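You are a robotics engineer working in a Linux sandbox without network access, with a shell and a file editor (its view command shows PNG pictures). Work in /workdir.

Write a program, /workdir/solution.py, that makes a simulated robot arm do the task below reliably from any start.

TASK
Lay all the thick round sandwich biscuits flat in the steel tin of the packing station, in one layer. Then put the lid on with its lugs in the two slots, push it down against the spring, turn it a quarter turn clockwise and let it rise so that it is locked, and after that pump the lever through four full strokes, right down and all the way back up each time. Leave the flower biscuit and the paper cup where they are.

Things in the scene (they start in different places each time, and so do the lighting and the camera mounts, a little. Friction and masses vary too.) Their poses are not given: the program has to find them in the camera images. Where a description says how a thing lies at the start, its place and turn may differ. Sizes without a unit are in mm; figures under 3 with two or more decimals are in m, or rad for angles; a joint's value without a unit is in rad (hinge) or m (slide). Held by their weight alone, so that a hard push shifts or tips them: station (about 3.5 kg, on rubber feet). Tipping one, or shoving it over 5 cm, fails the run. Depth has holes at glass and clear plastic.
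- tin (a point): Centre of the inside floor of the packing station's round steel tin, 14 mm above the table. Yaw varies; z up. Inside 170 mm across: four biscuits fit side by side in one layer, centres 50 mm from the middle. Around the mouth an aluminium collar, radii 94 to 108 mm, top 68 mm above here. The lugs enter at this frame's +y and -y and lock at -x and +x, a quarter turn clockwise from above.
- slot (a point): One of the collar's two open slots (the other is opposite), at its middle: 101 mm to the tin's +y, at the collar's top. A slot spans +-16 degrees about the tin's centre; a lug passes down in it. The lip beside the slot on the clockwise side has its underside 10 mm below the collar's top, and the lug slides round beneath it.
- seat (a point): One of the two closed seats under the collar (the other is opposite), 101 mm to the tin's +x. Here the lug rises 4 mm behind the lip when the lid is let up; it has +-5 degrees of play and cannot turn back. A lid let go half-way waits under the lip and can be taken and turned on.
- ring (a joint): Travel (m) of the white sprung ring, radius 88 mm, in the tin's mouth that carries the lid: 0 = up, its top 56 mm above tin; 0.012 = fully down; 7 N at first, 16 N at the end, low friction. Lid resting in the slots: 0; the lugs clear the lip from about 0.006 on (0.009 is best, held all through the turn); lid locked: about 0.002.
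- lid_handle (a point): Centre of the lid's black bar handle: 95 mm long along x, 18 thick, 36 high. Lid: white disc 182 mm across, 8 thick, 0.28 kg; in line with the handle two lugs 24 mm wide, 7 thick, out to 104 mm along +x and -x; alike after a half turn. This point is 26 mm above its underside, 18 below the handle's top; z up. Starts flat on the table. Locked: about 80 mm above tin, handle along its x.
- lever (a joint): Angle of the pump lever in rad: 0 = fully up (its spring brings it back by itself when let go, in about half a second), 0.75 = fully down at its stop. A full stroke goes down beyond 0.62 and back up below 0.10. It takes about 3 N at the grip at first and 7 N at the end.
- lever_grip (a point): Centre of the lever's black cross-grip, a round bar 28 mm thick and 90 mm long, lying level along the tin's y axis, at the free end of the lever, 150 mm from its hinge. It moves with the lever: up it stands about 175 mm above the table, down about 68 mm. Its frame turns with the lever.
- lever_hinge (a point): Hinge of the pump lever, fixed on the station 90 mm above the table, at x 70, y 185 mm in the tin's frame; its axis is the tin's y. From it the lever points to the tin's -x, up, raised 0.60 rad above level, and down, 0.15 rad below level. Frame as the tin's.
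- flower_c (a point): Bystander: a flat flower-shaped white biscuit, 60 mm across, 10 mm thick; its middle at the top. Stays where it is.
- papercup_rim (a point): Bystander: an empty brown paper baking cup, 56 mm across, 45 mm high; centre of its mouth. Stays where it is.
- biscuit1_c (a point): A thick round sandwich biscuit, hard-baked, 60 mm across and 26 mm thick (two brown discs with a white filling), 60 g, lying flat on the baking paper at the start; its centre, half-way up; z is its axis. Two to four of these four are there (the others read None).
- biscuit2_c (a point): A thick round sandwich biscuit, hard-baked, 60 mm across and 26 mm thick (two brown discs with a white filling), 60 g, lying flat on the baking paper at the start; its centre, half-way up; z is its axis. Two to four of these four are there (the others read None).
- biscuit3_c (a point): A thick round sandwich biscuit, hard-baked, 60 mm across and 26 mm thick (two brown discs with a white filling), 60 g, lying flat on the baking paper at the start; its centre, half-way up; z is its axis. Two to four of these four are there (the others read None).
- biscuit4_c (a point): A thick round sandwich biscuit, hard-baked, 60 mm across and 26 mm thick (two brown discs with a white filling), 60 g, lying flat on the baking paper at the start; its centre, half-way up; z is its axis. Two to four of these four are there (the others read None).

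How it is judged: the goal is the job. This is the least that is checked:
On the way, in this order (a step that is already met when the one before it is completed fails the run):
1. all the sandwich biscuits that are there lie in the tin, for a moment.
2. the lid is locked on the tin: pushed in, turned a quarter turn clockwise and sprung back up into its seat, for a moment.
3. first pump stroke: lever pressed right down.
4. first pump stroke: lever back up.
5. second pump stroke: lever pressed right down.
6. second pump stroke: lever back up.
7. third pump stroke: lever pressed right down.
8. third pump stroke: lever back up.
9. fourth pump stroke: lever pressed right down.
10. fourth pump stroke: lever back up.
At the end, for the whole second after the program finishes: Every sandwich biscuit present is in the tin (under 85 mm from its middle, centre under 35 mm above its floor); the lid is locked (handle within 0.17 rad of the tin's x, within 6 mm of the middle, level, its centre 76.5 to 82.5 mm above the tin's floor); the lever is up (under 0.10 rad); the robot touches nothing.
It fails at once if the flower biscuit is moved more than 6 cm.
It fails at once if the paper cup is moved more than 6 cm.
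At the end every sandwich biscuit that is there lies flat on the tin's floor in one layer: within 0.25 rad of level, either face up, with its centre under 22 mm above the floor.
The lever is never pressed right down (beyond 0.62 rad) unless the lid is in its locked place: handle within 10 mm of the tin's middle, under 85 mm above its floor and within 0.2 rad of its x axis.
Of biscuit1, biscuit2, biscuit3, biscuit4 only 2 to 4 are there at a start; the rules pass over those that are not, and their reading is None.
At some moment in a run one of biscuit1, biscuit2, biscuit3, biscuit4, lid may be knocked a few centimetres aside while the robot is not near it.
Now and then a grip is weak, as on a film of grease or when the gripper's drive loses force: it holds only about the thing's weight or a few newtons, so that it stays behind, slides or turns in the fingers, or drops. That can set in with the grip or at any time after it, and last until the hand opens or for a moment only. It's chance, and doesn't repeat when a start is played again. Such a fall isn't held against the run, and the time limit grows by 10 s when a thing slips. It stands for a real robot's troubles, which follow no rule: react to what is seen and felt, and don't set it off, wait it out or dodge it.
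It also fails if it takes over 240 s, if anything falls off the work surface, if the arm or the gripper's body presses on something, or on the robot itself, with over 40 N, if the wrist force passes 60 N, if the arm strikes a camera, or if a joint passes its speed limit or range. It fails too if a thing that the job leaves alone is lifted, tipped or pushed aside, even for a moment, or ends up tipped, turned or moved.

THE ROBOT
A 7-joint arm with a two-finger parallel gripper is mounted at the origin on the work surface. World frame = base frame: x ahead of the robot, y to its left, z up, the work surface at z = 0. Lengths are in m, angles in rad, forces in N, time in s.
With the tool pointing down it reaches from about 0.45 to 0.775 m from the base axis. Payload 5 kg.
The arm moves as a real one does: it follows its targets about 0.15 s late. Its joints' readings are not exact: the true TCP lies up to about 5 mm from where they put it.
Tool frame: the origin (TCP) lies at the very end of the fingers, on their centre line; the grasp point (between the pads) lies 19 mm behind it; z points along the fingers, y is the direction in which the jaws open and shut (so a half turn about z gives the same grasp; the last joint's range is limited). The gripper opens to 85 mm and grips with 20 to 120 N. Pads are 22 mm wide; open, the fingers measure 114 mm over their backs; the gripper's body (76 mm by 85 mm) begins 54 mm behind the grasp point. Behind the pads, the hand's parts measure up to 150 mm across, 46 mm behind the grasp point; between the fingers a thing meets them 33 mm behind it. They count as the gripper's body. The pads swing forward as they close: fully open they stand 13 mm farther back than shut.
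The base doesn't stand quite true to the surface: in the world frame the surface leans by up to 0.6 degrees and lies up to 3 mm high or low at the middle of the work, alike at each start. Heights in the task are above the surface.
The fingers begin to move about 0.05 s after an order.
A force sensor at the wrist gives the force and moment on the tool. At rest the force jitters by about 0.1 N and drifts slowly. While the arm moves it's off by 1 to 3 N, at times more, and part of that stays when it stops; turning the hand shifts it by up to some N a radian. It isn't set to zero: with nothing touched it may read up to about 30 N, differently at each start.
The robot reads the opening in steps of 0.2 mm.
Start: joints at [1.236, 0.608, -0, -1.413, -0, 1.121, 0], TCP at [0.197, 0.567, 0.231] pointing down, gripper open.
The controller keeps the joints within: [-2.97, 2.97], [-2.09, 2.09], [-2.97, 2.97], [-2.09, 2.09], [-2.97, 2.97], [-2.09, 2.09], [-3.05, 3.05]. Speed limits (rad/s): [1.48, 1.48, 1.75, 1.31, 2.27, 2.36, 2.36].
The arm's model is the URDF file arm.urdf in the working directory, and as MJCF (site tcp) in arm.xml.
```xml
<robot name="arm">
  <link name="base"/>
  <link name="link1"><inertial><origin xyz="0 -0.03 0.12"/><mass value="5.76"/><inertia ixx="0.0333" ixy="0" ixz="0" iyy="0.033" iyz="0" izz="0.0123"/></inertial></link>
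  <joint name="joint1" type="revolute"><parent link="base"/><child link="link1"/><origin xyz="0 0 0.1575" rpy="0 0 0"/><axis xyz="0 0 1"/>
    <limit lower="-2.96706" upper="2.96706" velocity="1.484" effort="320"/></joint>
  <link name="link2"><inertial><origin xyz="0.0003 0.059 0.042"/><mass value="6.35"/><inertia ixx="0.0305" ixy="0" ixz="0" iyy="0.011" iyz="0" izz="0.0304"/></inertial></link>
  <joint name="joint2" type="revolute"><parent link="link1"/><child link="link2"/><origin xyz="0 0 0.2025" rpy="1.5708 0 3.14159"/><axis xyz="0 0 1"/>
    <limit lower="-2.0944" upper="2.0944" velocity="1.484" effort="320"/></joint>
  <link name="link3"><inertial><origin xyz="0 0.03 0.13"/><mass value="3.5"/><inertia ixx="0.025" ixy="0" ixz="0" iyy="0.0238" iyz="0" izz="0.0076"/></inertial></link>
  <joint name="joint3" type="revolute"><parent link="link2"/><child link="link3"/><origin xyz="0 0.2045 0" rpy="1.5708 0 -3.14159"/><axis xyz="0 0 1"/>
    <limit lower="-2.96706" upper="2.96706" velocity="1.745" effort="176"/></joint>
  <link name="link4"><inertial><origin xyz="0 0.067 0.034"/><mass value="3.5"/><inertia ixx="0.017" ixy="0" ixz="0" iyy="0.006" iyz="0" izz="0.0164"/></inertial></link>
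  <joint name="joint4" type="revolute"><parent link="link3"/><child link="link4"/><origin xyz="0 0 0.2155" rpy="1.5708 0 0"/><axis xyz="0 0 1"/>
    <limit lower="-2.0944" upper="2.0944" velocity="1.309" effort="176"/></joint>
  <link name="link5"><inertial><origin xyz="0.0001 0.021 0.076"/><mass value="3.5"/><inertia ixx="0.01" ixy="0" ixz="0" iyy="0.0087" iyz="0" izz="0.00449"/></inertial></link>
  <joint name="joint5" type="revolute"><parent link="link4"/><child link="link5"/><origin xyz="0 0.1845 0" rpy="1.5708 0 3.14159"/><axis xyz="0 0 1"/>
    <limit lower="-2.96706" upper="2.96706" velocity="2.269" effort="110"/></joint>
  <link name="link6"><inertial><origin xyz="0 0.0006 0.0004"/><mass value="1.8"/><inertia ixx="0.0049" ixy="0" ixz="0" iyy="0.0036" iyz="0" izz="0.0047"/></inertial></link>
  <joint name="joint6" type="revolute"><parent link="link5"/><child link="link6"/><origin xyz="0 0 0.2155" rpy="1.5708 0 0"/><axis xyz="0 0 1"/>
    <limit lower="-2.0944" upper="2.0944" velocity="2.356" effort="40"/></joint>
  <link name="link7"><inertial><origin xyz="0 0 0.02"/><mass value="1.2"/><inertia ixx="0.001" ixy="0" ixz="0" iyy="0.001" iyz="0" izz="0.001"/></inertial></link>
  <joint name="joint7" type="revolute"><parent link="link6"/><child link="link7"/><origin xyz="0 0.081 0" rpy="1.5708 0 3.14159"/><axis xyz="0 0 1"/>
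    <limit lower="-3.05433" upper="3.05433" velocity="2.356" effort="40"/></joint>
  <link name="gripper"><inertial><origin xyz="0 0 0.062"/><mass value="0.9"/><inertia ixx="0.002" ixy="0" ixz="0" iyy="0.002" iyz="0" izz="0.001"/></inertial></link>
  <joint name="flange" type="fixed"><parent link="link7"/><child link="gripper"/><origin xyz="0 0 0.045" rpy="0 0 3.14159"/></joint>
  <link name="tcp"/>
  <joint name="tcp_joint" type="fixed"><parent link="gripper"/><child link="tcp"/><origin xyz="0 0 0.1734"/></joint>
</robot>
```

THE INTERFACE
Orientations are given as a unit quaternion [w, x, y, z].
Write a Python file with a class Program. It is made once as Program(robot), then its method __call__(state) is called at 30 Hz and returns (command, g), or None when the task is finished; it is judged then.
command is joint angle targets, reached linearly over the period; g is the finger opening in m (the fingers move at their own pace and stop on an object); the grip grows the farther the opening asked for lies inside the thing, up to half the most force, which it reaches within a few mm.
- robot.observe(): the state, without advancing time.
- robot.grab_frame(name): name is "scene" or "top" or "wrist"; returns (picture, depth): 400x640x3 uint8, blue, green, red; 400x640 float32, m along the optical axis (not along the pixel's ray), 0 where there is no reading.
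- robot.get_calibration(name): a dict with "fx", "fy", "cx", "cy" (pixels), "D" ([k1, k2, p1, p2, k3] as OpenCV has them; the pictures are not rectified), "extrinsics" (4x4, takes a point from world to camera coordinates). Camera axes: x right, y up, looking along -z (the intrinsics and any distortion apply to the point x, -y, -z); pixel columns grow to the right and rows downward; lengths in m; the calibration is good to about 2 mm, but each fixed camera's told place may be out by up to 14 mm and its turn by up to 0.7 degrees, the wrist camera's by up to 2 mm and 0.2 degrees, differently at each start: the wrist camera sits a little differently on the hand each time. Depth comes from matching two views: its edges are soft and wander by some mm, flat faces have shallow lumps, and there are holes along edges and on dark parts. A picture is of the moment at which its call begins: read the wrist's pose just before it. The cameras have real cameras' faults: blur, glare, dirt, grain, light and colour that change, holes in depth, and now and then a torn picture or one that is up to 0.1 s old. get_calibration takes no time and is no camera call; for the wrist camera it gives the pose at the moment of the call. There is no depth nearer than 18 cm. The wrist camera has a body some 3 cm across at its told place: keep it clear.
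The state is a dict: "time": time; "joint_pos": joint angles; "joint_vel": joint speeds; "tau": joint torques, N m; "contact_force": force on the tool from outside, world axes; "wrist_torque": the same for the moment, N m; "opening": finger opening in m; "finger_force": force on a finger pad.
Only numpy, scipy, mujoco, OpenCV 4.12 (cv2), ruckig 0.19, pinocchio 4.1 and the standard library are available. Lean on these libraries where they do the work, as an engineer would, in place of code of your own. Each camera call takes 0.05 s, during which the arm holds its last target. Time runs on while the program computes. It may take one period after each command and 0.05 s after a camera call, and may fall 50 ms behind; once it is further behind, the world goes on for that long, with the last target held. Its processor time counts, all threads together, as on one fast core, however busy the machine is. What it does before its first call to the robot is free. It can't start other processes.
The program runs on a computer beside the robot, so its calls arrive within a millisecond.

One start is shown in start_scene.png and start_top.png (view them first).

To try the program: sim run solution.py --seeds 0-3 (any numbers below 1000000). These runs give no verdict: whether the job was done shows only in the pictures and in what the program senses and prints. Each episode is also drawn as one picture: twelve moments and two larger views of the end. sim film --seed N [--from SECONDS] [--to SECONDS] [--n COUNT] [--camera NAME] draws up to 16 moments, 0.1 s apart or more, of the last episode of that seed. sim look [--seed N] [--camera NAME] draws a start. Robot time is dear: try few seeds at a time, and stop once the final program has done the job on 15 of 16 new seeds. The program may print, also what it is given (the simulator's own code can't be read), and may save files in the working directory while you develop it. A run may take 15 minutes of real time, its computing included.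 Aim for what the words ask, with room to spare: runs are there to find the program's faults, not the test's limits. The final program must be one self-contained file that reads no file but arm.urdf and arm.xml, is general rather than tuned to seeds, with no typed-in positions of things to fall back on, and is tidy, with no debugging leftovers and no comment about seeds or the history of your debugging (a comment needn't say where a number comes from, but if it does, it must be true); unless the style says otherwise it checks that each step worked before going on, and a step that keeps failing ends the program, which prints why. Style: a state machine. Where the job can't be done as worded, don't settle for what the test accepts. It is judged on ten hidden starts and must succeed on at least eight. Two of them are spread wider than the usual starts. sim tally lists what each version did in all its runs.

View /workdir/start_scene.png

View /workdir/start_top.png

```bash
cd /workdir; ls -la; cat arm.xml; sim --help; nproc; python -V
```

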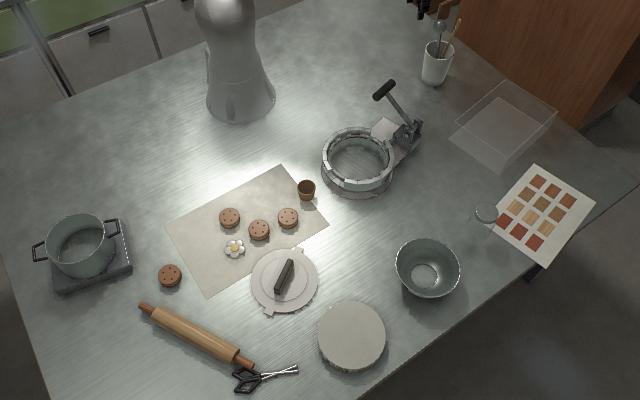

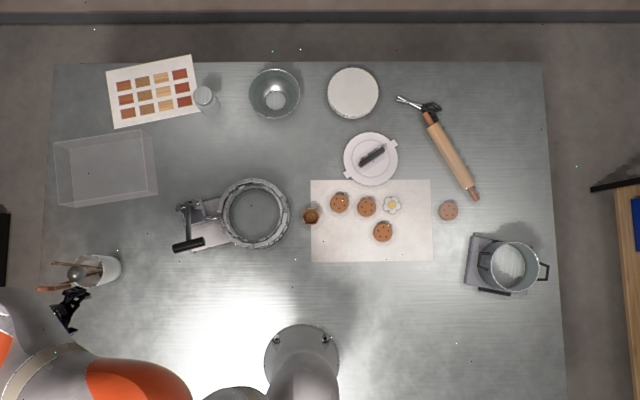

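```text
total 628
drwxr-xr-x  3 agent agent   4096 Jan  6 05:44 .
drwxr-xr-x 23 root  root    4096 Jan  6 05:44 ..
-rw-r--r--  1 agent agent   3293 Jan  1  1970 arm.urdf
-rw-r--r--  1 agent agent   2247 Jan  1  1970 arm.xml
drwxr-xr-x  2 agent agent   4096 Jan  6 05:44 pics
-rw-r--r--  1 agent agent 358993 Jan  1  1970 start_scene.png
-rw-r--r--  1 agent agent 259118 Jan  1  1970 start_top.png
<mujoco model="arm">
  <compiler angle="radian" eulerseq="XYZ"/>
  <worldbody>
    <body name="link1" pos="0 0 0.1575" euler="0 0 0">
      <joint name="joint1" axis="0 0 1" range="-2.96706 2.96706" armature="6.59"/>
      <inertial pos="0 -0.03 0.12" mass="5.76" fullinertia="0.0333 0.033 0.0123 0 0 0"/>
      <body name="link2" pos="0 0 0.2025" euler="1.5708 0 3.14159">
        <joint name="joint2" axis="0 0 1" range="-2.0944 2.0944" armature="6.58"/>
        <inertial pos="0.0003 0.059 0.042" mass="6.35" fullinertia="0.0305 0.011 0.0304 0 0 0"/>
        <body name="link3" pos="0 0.2045 0" euler="1.5708 0 -3.14159">
          <joint name="joint3" axis="0 0 1" range="-2.96706 2.96706" armature="3.12"/>
          <inertial pos="0 0.03 0.13" mass="3.5" fullinertia="0.025 0.0238 0.0076 0 0 0"/>
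          <body name="link4" pos="0 0 0.2155" euler="1.5708 0 0">
            <joint name="joint4" axis="0 0 1" range="-2.0944 2.0944" armature="3.12"/>
            <inertial pos="0 0.067 0.034" mass="3.5" fullinertia="0.017 0.006 0.0164 0 0 0"/>
            <body name="link5" pos="0 0.1845 0" euler="1.5708 0 3.14159">
              <joint name="joint5" axis="0 0 1" range="-2.96706 2.96706" armature="1.76"/>
              <inertial pos="0.0001 0.021 0.076" mass="3.5" fullinertia="0.01 0.0087 0.00449 0 0 0"/>
              <body name="link6" pos="0 0 0.2155" euler="1.5708 0 0">
                <joint name="joint6" axis="0 0 1" range="-2.0944 2.0944" armature="0.512"/>
                <inertial pos="0 0.0006 0.0004" mass="1.8" fullinertia="0.0049 0.0036 0.0047 0 0 0"/>
                <body name="link7" pos="0 0.081 0" euler="1.5708 0 3.14159">
                  <joint name="joint7" axis="0 0 1" range="-3.05433 3.05433" armature="0.504"/>
                  <inertial pos="0 0 0.02" mass="1.2" fullinertia="0.001 0.001 0.001 0 0 0"/>
                  <body name="gripper" pos="0 0 0.045" euler="0 0 3.14159">
                    <inertial pos="0 0 0.062" mass="0.9" diaginertia="0.002 0.002 0.001"/>
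                    <site name="tcp" pos="0 0 0.1734"/>
                  </body>
                </body>
              </body>
            </body>
          </body>
        </body>
      </body>
    </body>
  </worldbody>
</mujoco>usage: sim [-h] {run,look,film,tally} ...

positional arguments:
  {run,look,film,tally}

options:
  -h, --help            show this help message and exit
4
Python 3.13.15
```

```bash
cd /workdir; sim run --help; sim look --help; sim film --help; sim tally; python -c "
import cv2
for n,(x,y) in dict(scene=(130,70),top=(150,100)).items():
    a=cv2.imread(f'start_{n}.png');cv2.imwrite(f'/tmp/z_{n}.png',cv2.resize(a[y:y+260,x:x+330],None,fx=4,fy=4,interpolation=cv2.INTER_CUBIC))
"
```

View /tmp/z_scene.png

View /tmp/z_top.png

```text
usage: sim run [-h] [--seeds SEEDS] [--film] program

positional arguments:
  program

options:
  -h, --help     show this help message and exit
  --seeds SEEDS
  --film
usage: sim look [-h] [--seed SEED] [--camera CAMERA]

options:
  -h, --help       show this help message and exit
  --seed SEED
  --camera CAMERA
usage: sim film [-h] [--seed SEED] [--from START] [--to STOP] [--n N]
                [--camera CAMERA]

options:
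  -h, --help       show this help message and exit
  --seed SEED
  --from START
  --to STOP
  --n N
  --camera CAMERA
no runs yet
```

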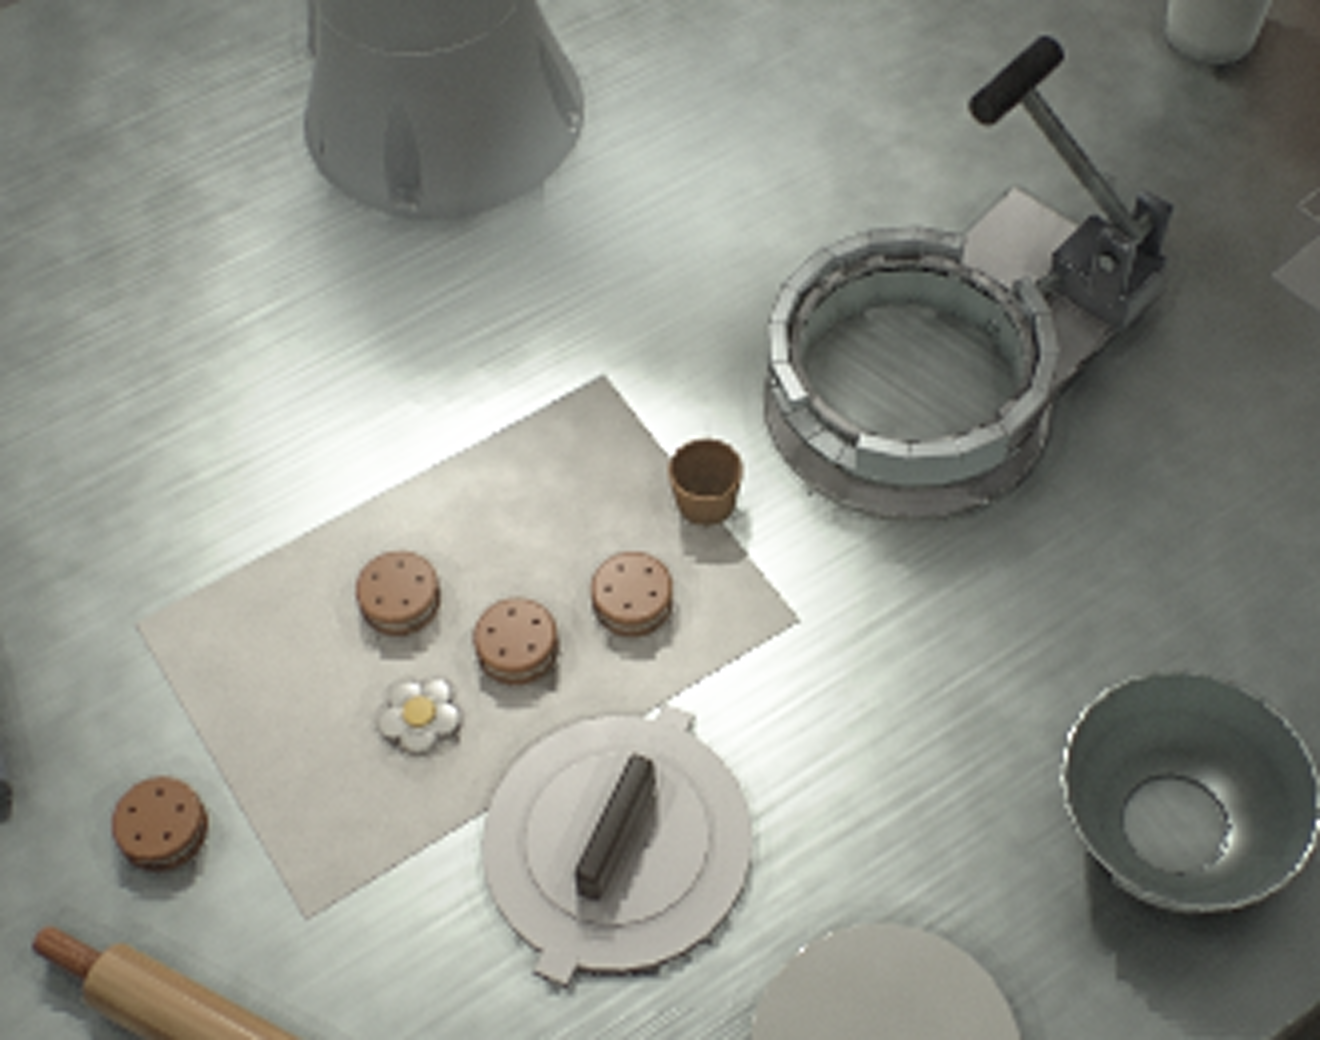

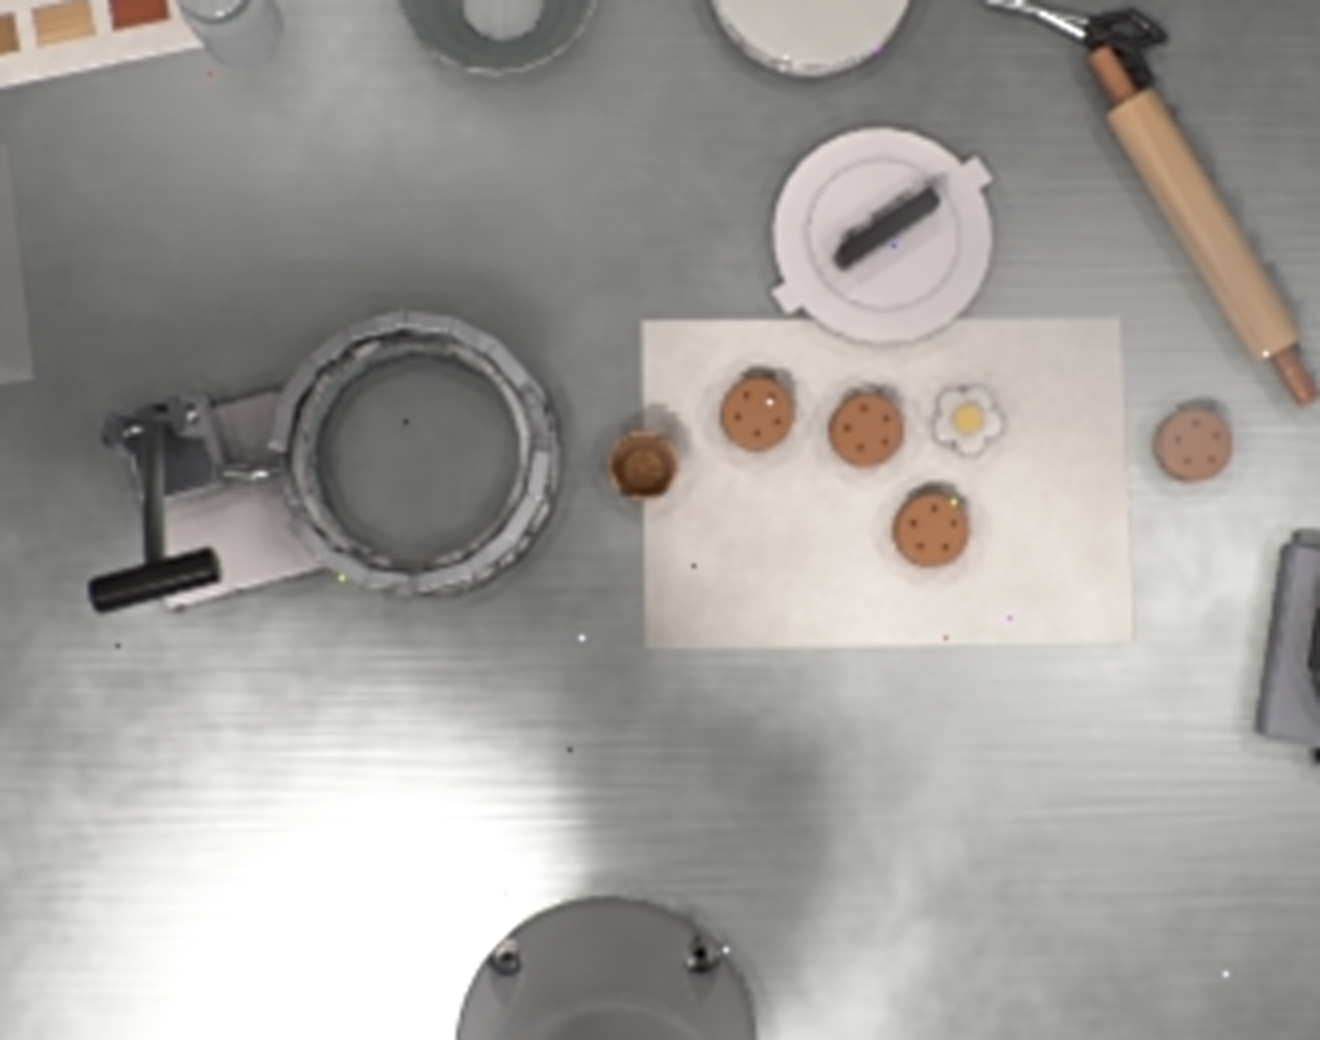

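```bash
cd /workdir; for s in 0 1 2 3 4 5 6 7 8; do sim look --seed $s --camera top; done; sim look --seed 0 --camera wrist; ls pics
```

```text
picture: /workdir/pics/look_1.png
picture: /workdir/pics/look_2.png
picture: /workdir/pics/look_3.png
picture: /workdir/pics/look_4.png
picture: /workdir/pics/look_5.png
picture: /workdir/pics/look_6.png
picture: /workdir/pics/look_7.png
picture: /workdir/pics/look_8.png
picture: /workdir/pics/look_9.png
picture: /workdir/pics/look_10.png
look_1.png
look_10.png
look_2.png
look_3.png
look_4.png
look_5.png
look_6.png
look_7.png
look_8.png
look_9.png
```

```bash
cd /workdir; python -c "
import cv2,numpy as np
I=[cv2.imread(f'pics/look_{i}.png') for i in range(1,10)];print(I[0].shape)
cv2.imwrite('/tmp/m.png',np.vstack([np.hstack(I[i*3:i*3+3]) for i in range(3)]))"
```

View /tmp/m.png

View /workdir/pics/look_10.png

```text
(400, 640, 3)
```

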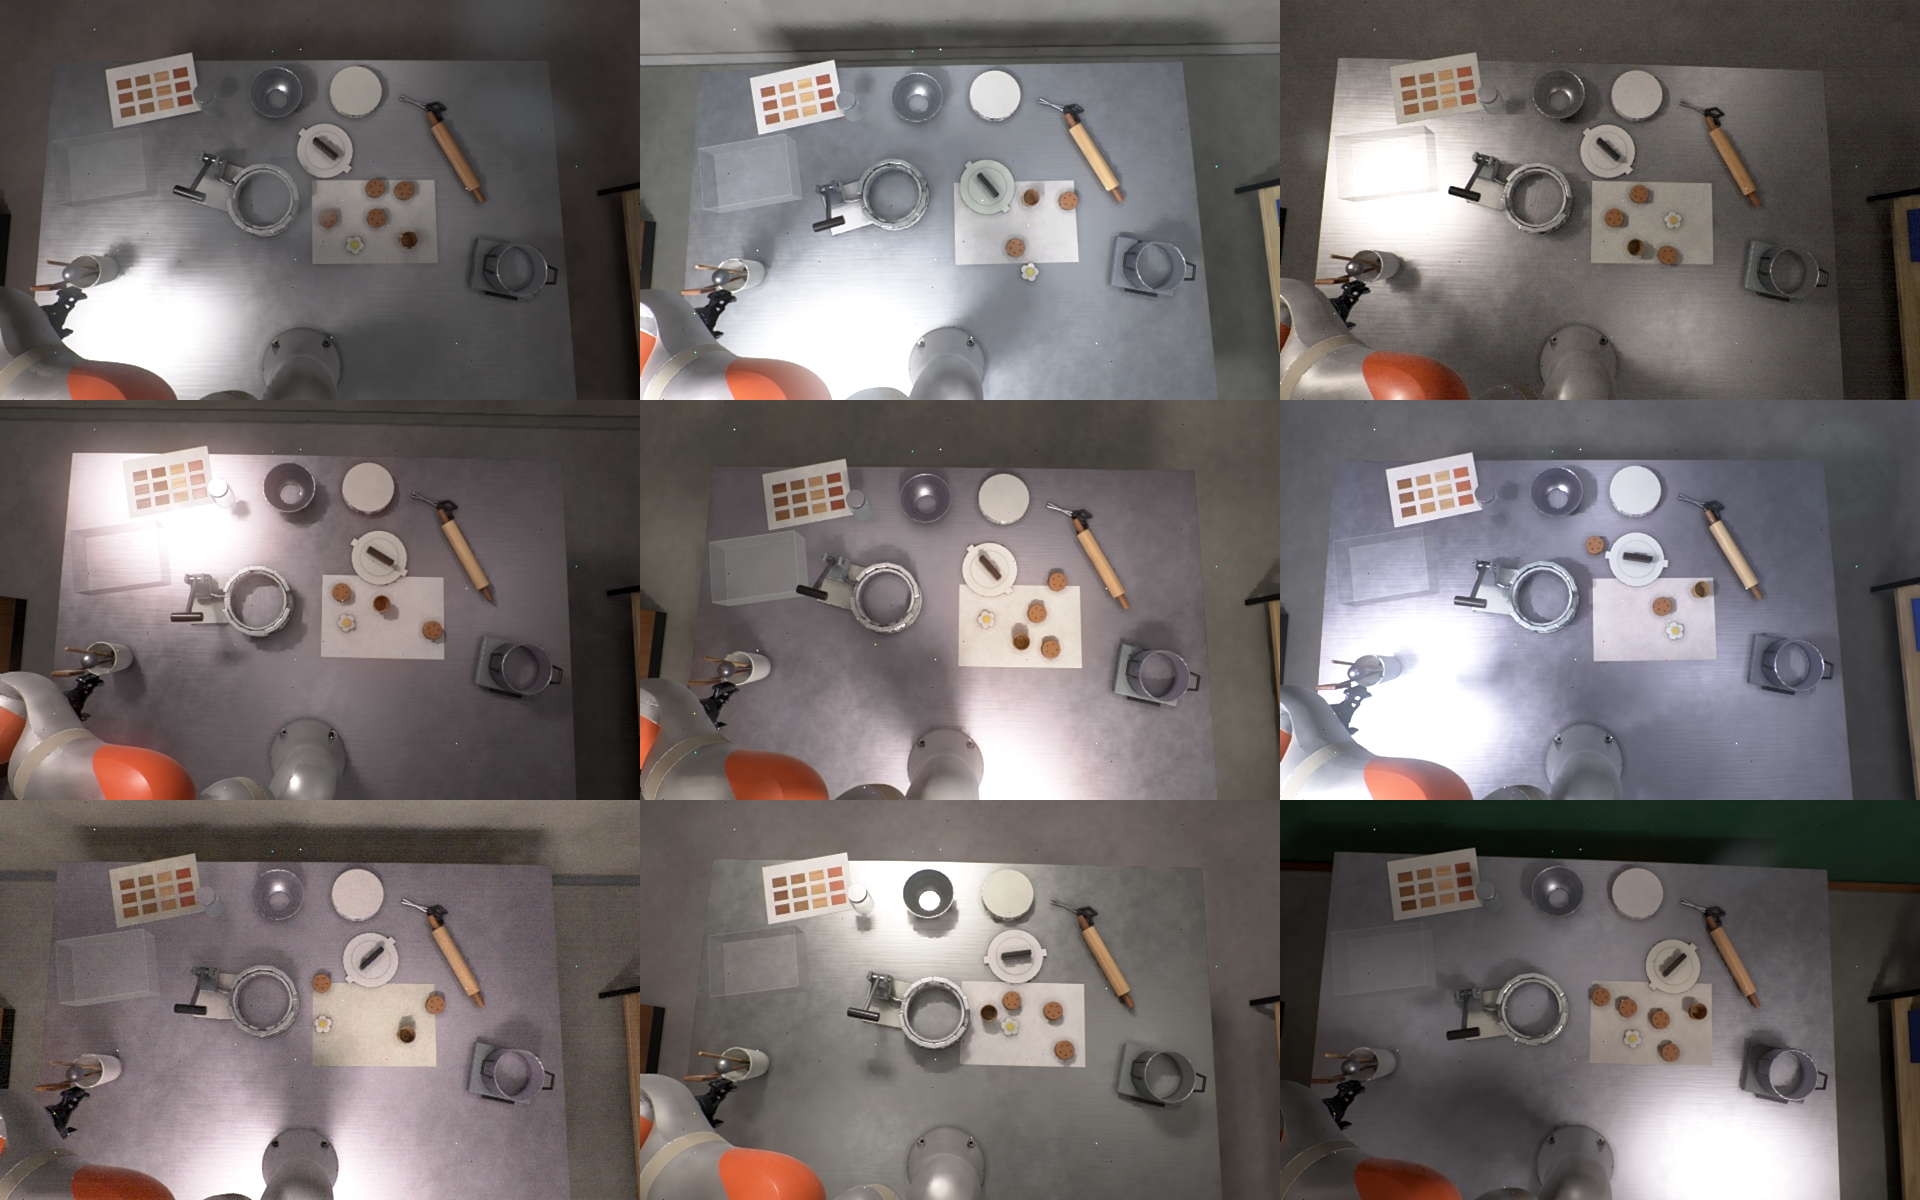

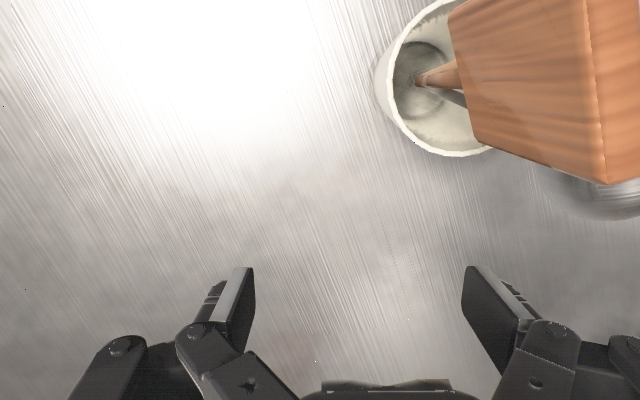

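```bash
cd /workdir; mkdir -p data dev; cat > dev/probe.py <<'E'
import pickle, time, numpy as np
class Program:
    def __init__(s, robot): s.r=robot
    def __call__(s, st):
        d={'state':st}
        for n in ['top','scene','wrist']:
            d[n]=[(s.r.get_calibration(n),)+tuple(s.r.grab_frame(n)) for _ in range(3)]
        pickle.dump(d,open(f'data/start_{time.time():.3f}.pkl','wb'))
        print(st, {n:d[n][0][0] for n in ['top','scene','wrist']})
        return None
E
time sim run dev/probe.py --seeds 0-0; ls data
```

```text
seed 0: ran (1.75 s)
  peaks (forces smoothed over 0.04 s; joint_speed as a share of its limit): {'wrist_N': 0.02, 'joint_speed': 0.0}
  printed:
    {'time': 0.0, 'joint_pos': array([ 1.23598098e+00,  6.07789524e-01,  3.67263482e-05, -1.41319239e+00,
            1.98246449e-08,  1.12054866e+00,  3.61729593e-05]), 'joint_vel': array([-0.00289279, -0.00113359, -0.00223805,  0.00012741,  0.0012789 ,
            0.00475967,  0.00045064]), 'tau': array([-3.60949745e-01, -5.83869419e+01, -6.75483747e-01,  2.38267718e+01,
           -6.65500856e-01,  5.66739356e-03,  2.50326752e-02]), 'contact_force': array([ 2.76708945,  5.30220846, -8.88016946]), 'wrist_torque': array([ 0.12779044, -0.16367017, -0.05935431]), 'finger_force': 0.0, 'opening': 0.085371} {'top': {'fx': 393.66, 'fy': 392.64, 'cx': 311.07, 'cy': 201.75, 'D': array([-0.05142,  0.05377, -0.00019,  0.00067, -0.01749]), 'extrinsics': array([[-0.01302798, -0.99989376, -0.00653766, -0.02472521],
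           [ 0.9928691 , -0.01371072,  0.1184186 , -0.52017489],
           [-0.11849565, -0.00494829,  0.99294224, -1.21325432],
           [ 0.        ,  0.        ,  0.        ,  1.        ]])}, 'scene': {'fx': 489.59, 'fy': 489.59, 'cx': 316.41, 'cy': 177.19, 'D': array([0., 0., 0., 0., 0.]), 'extrinsics': array([[ 0.57753121,  0.81631953,  0.00895104, -0.27132496],
           [-0.67287051,  0.46977763,  0.57144926,  0.25628134],
           [ 0.4622802 , -0.33605267,  0.82058858, -1.73672717],
           [ 0.        ,  0.        ,  0.        ,  1.        ]])}, 'wrist': {'fx': 360.075, 'fy': 359.68333333333334, 'cx': 321.9916666666667, 'cy': 198.925, 'D': array([-5.504e-02,  6.295e-02, -9.800e-04,  9.000e-05, -2.065e-02]), 'extrinsics': array([[ 9.44539457e-01, -3.28397578e-01, -4.95536083e-04,
             1.46829033e-02],
           [ 3.13025469e-01,  9.00780306e-01, -3.01014776e-01,
            -5.32414385e-01],
           [ 9.92988926e-02,  2.84165218e-01,  9.53619347e-01,
            -5.60101014e-01],
           [ 0.00000000e+00,  0.00000000e+00,  0.00000000e+00,
             1.00000000e+00]])}}
1 run
start_1799214388.529.pkl

real	0m9.030s
user	0m0.035s
sys	0m0.023s
```

```bash
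cd /workdir; sed -i '/print(st/d' dev/probe.py; sim run dev/probe.py --seeds 1-8 | tail -3; cat > dev/a.py <<'E'
import pickle,glob,numpy as np,cv2,mujoco
np.set_printoptions(precision=4,suppress=True)
F=sorted(glob.glob('data/start_*.pkl'))
m=mujoco.MjModel.from_xml_path('arm.xml');md=mujoco.MjData(m)
def cloud(c,dep):
    u,v=np.meshgrid(np.arange(640.),np.arange(400.))
    K=np.array([[c['fx'],0,c['cx']],[0,c['fy'],c['cy']],[0,0,1]])
    n=cv2.undistortPoints(np.stack([u,v],-1).reshape(-1,1,2),K,np.array(c['D'])).reshape(400,640,2)
    P=np.stack([n[...,0]*dep,-n[...,1]*dep,-dep],-1);T=np.linalg.inv(c['extrinsics'])
    return P@T[:3,:3].T+T[:3,3]
ims=[]
for f in F[:3]:
    d=pickle.load(open(f,'rb'))
    md.qpos[:]=d['state']['joint_pos'];mujoco.mj_kinematics(m,md)
    T=np.eye(4);T[:3,:3]=md.site_xmat[0].reshape(3,3);T[:3,3]=md.site_xpos[0]
    print(T,np.linalg.inv(T)@np.linalg.inv(d['wrist'][0][0]['extrinsics']),np.linalg.inv(d['scene'][0][0]['extrinsics'])[:3,3],np.linalg.inv(d['top'][0][0]['extrinsics'])[:3,3])
    row=[]
    for n,(x,y) in dict(top=(150,90),scene=(130,70)).items():
        c,im,dep=d[n][0];P=cloud(c,dep)
        h=cv2.applyColorMap(np.clip((P[...,2]+.02)/.12*255,0,255).astype('u1'),cv2.COLORMAP_TURBO);h[dep==0]=0
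        row.append(cv2.resize(h[y:y+230,x:x+340],None,fx=2.5,fy=2.5,interpolation=0))
    ims.append(np.hstack(row))
cv2.imwrite('/tmp/m.png',np.vstack(ims))
E
python dev/a.py
```

View /tmp/m.png

```text
seed 8: ran (1.75 s)
  peaks (forces smoothed over 0.04 s; joint_speed as a share of its limit): {'wrist_N': 0.02, 'joint_speed': 0.0}
8 run
[[ 0.3286  0.9445 -0.      0.1971]
 [ 0.9445 -0.3286  0.0001  0.5667]
 [ 0.0001 -0.     -1.      0.2313]
 [ 0.      0.      0.      1.    ]] [[ 0.0002  0.9536  0.3011  0.0763]
 [ 1.     -0.0003  0.0004 -0.0146]
 [ 0.0005  0.3011 -0.9536 -0.1425]
 [ 0.      0.      0.      1.    ]] [ 1.132  -0.4825  1.2811] [ 0.3724 -0.0379  1.2661]
[[ 0.3285  0.9445 -0.      0.1971]
 [ 0.9445 -0.3285 -0.      0.5667]
 [-0.      0.     -1.      0.2313]
 [ 0.      0.      0.      1.    ]] [[ 0.0001  0.9536  0.301   0.0763]
 [ 1.     -0.0003  0.0004 -0.0146]
 [ 0.0005  0.301  -0.9536 -0.1426]
 [ 0.      0.      0.      1.    ]] [ 1.1487 -0.4698  1.259 ] [ 0.3635 -0.0114  1.2953]
[[ 0.3286  0.9445 -0.      0.1971]
 [ 0.9445 -0.3286 -0.      0.5667]
 [-0.     -0.     -1.      0.2313]
 [ 0.      0.      0.      1.    ]] [[ 0.0002  0.9536  0.301   0.0763]
 [ 1.     -0.0003  0.0004 -0.0146]
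 [ 0.0005  0.301  -0.9536 -0.1426]
 [ 0.      0.      0.      1.    ]] [ 1.1505 -0.4834  1.2607] [ 0.3756 -0.0277  1.2944]
```

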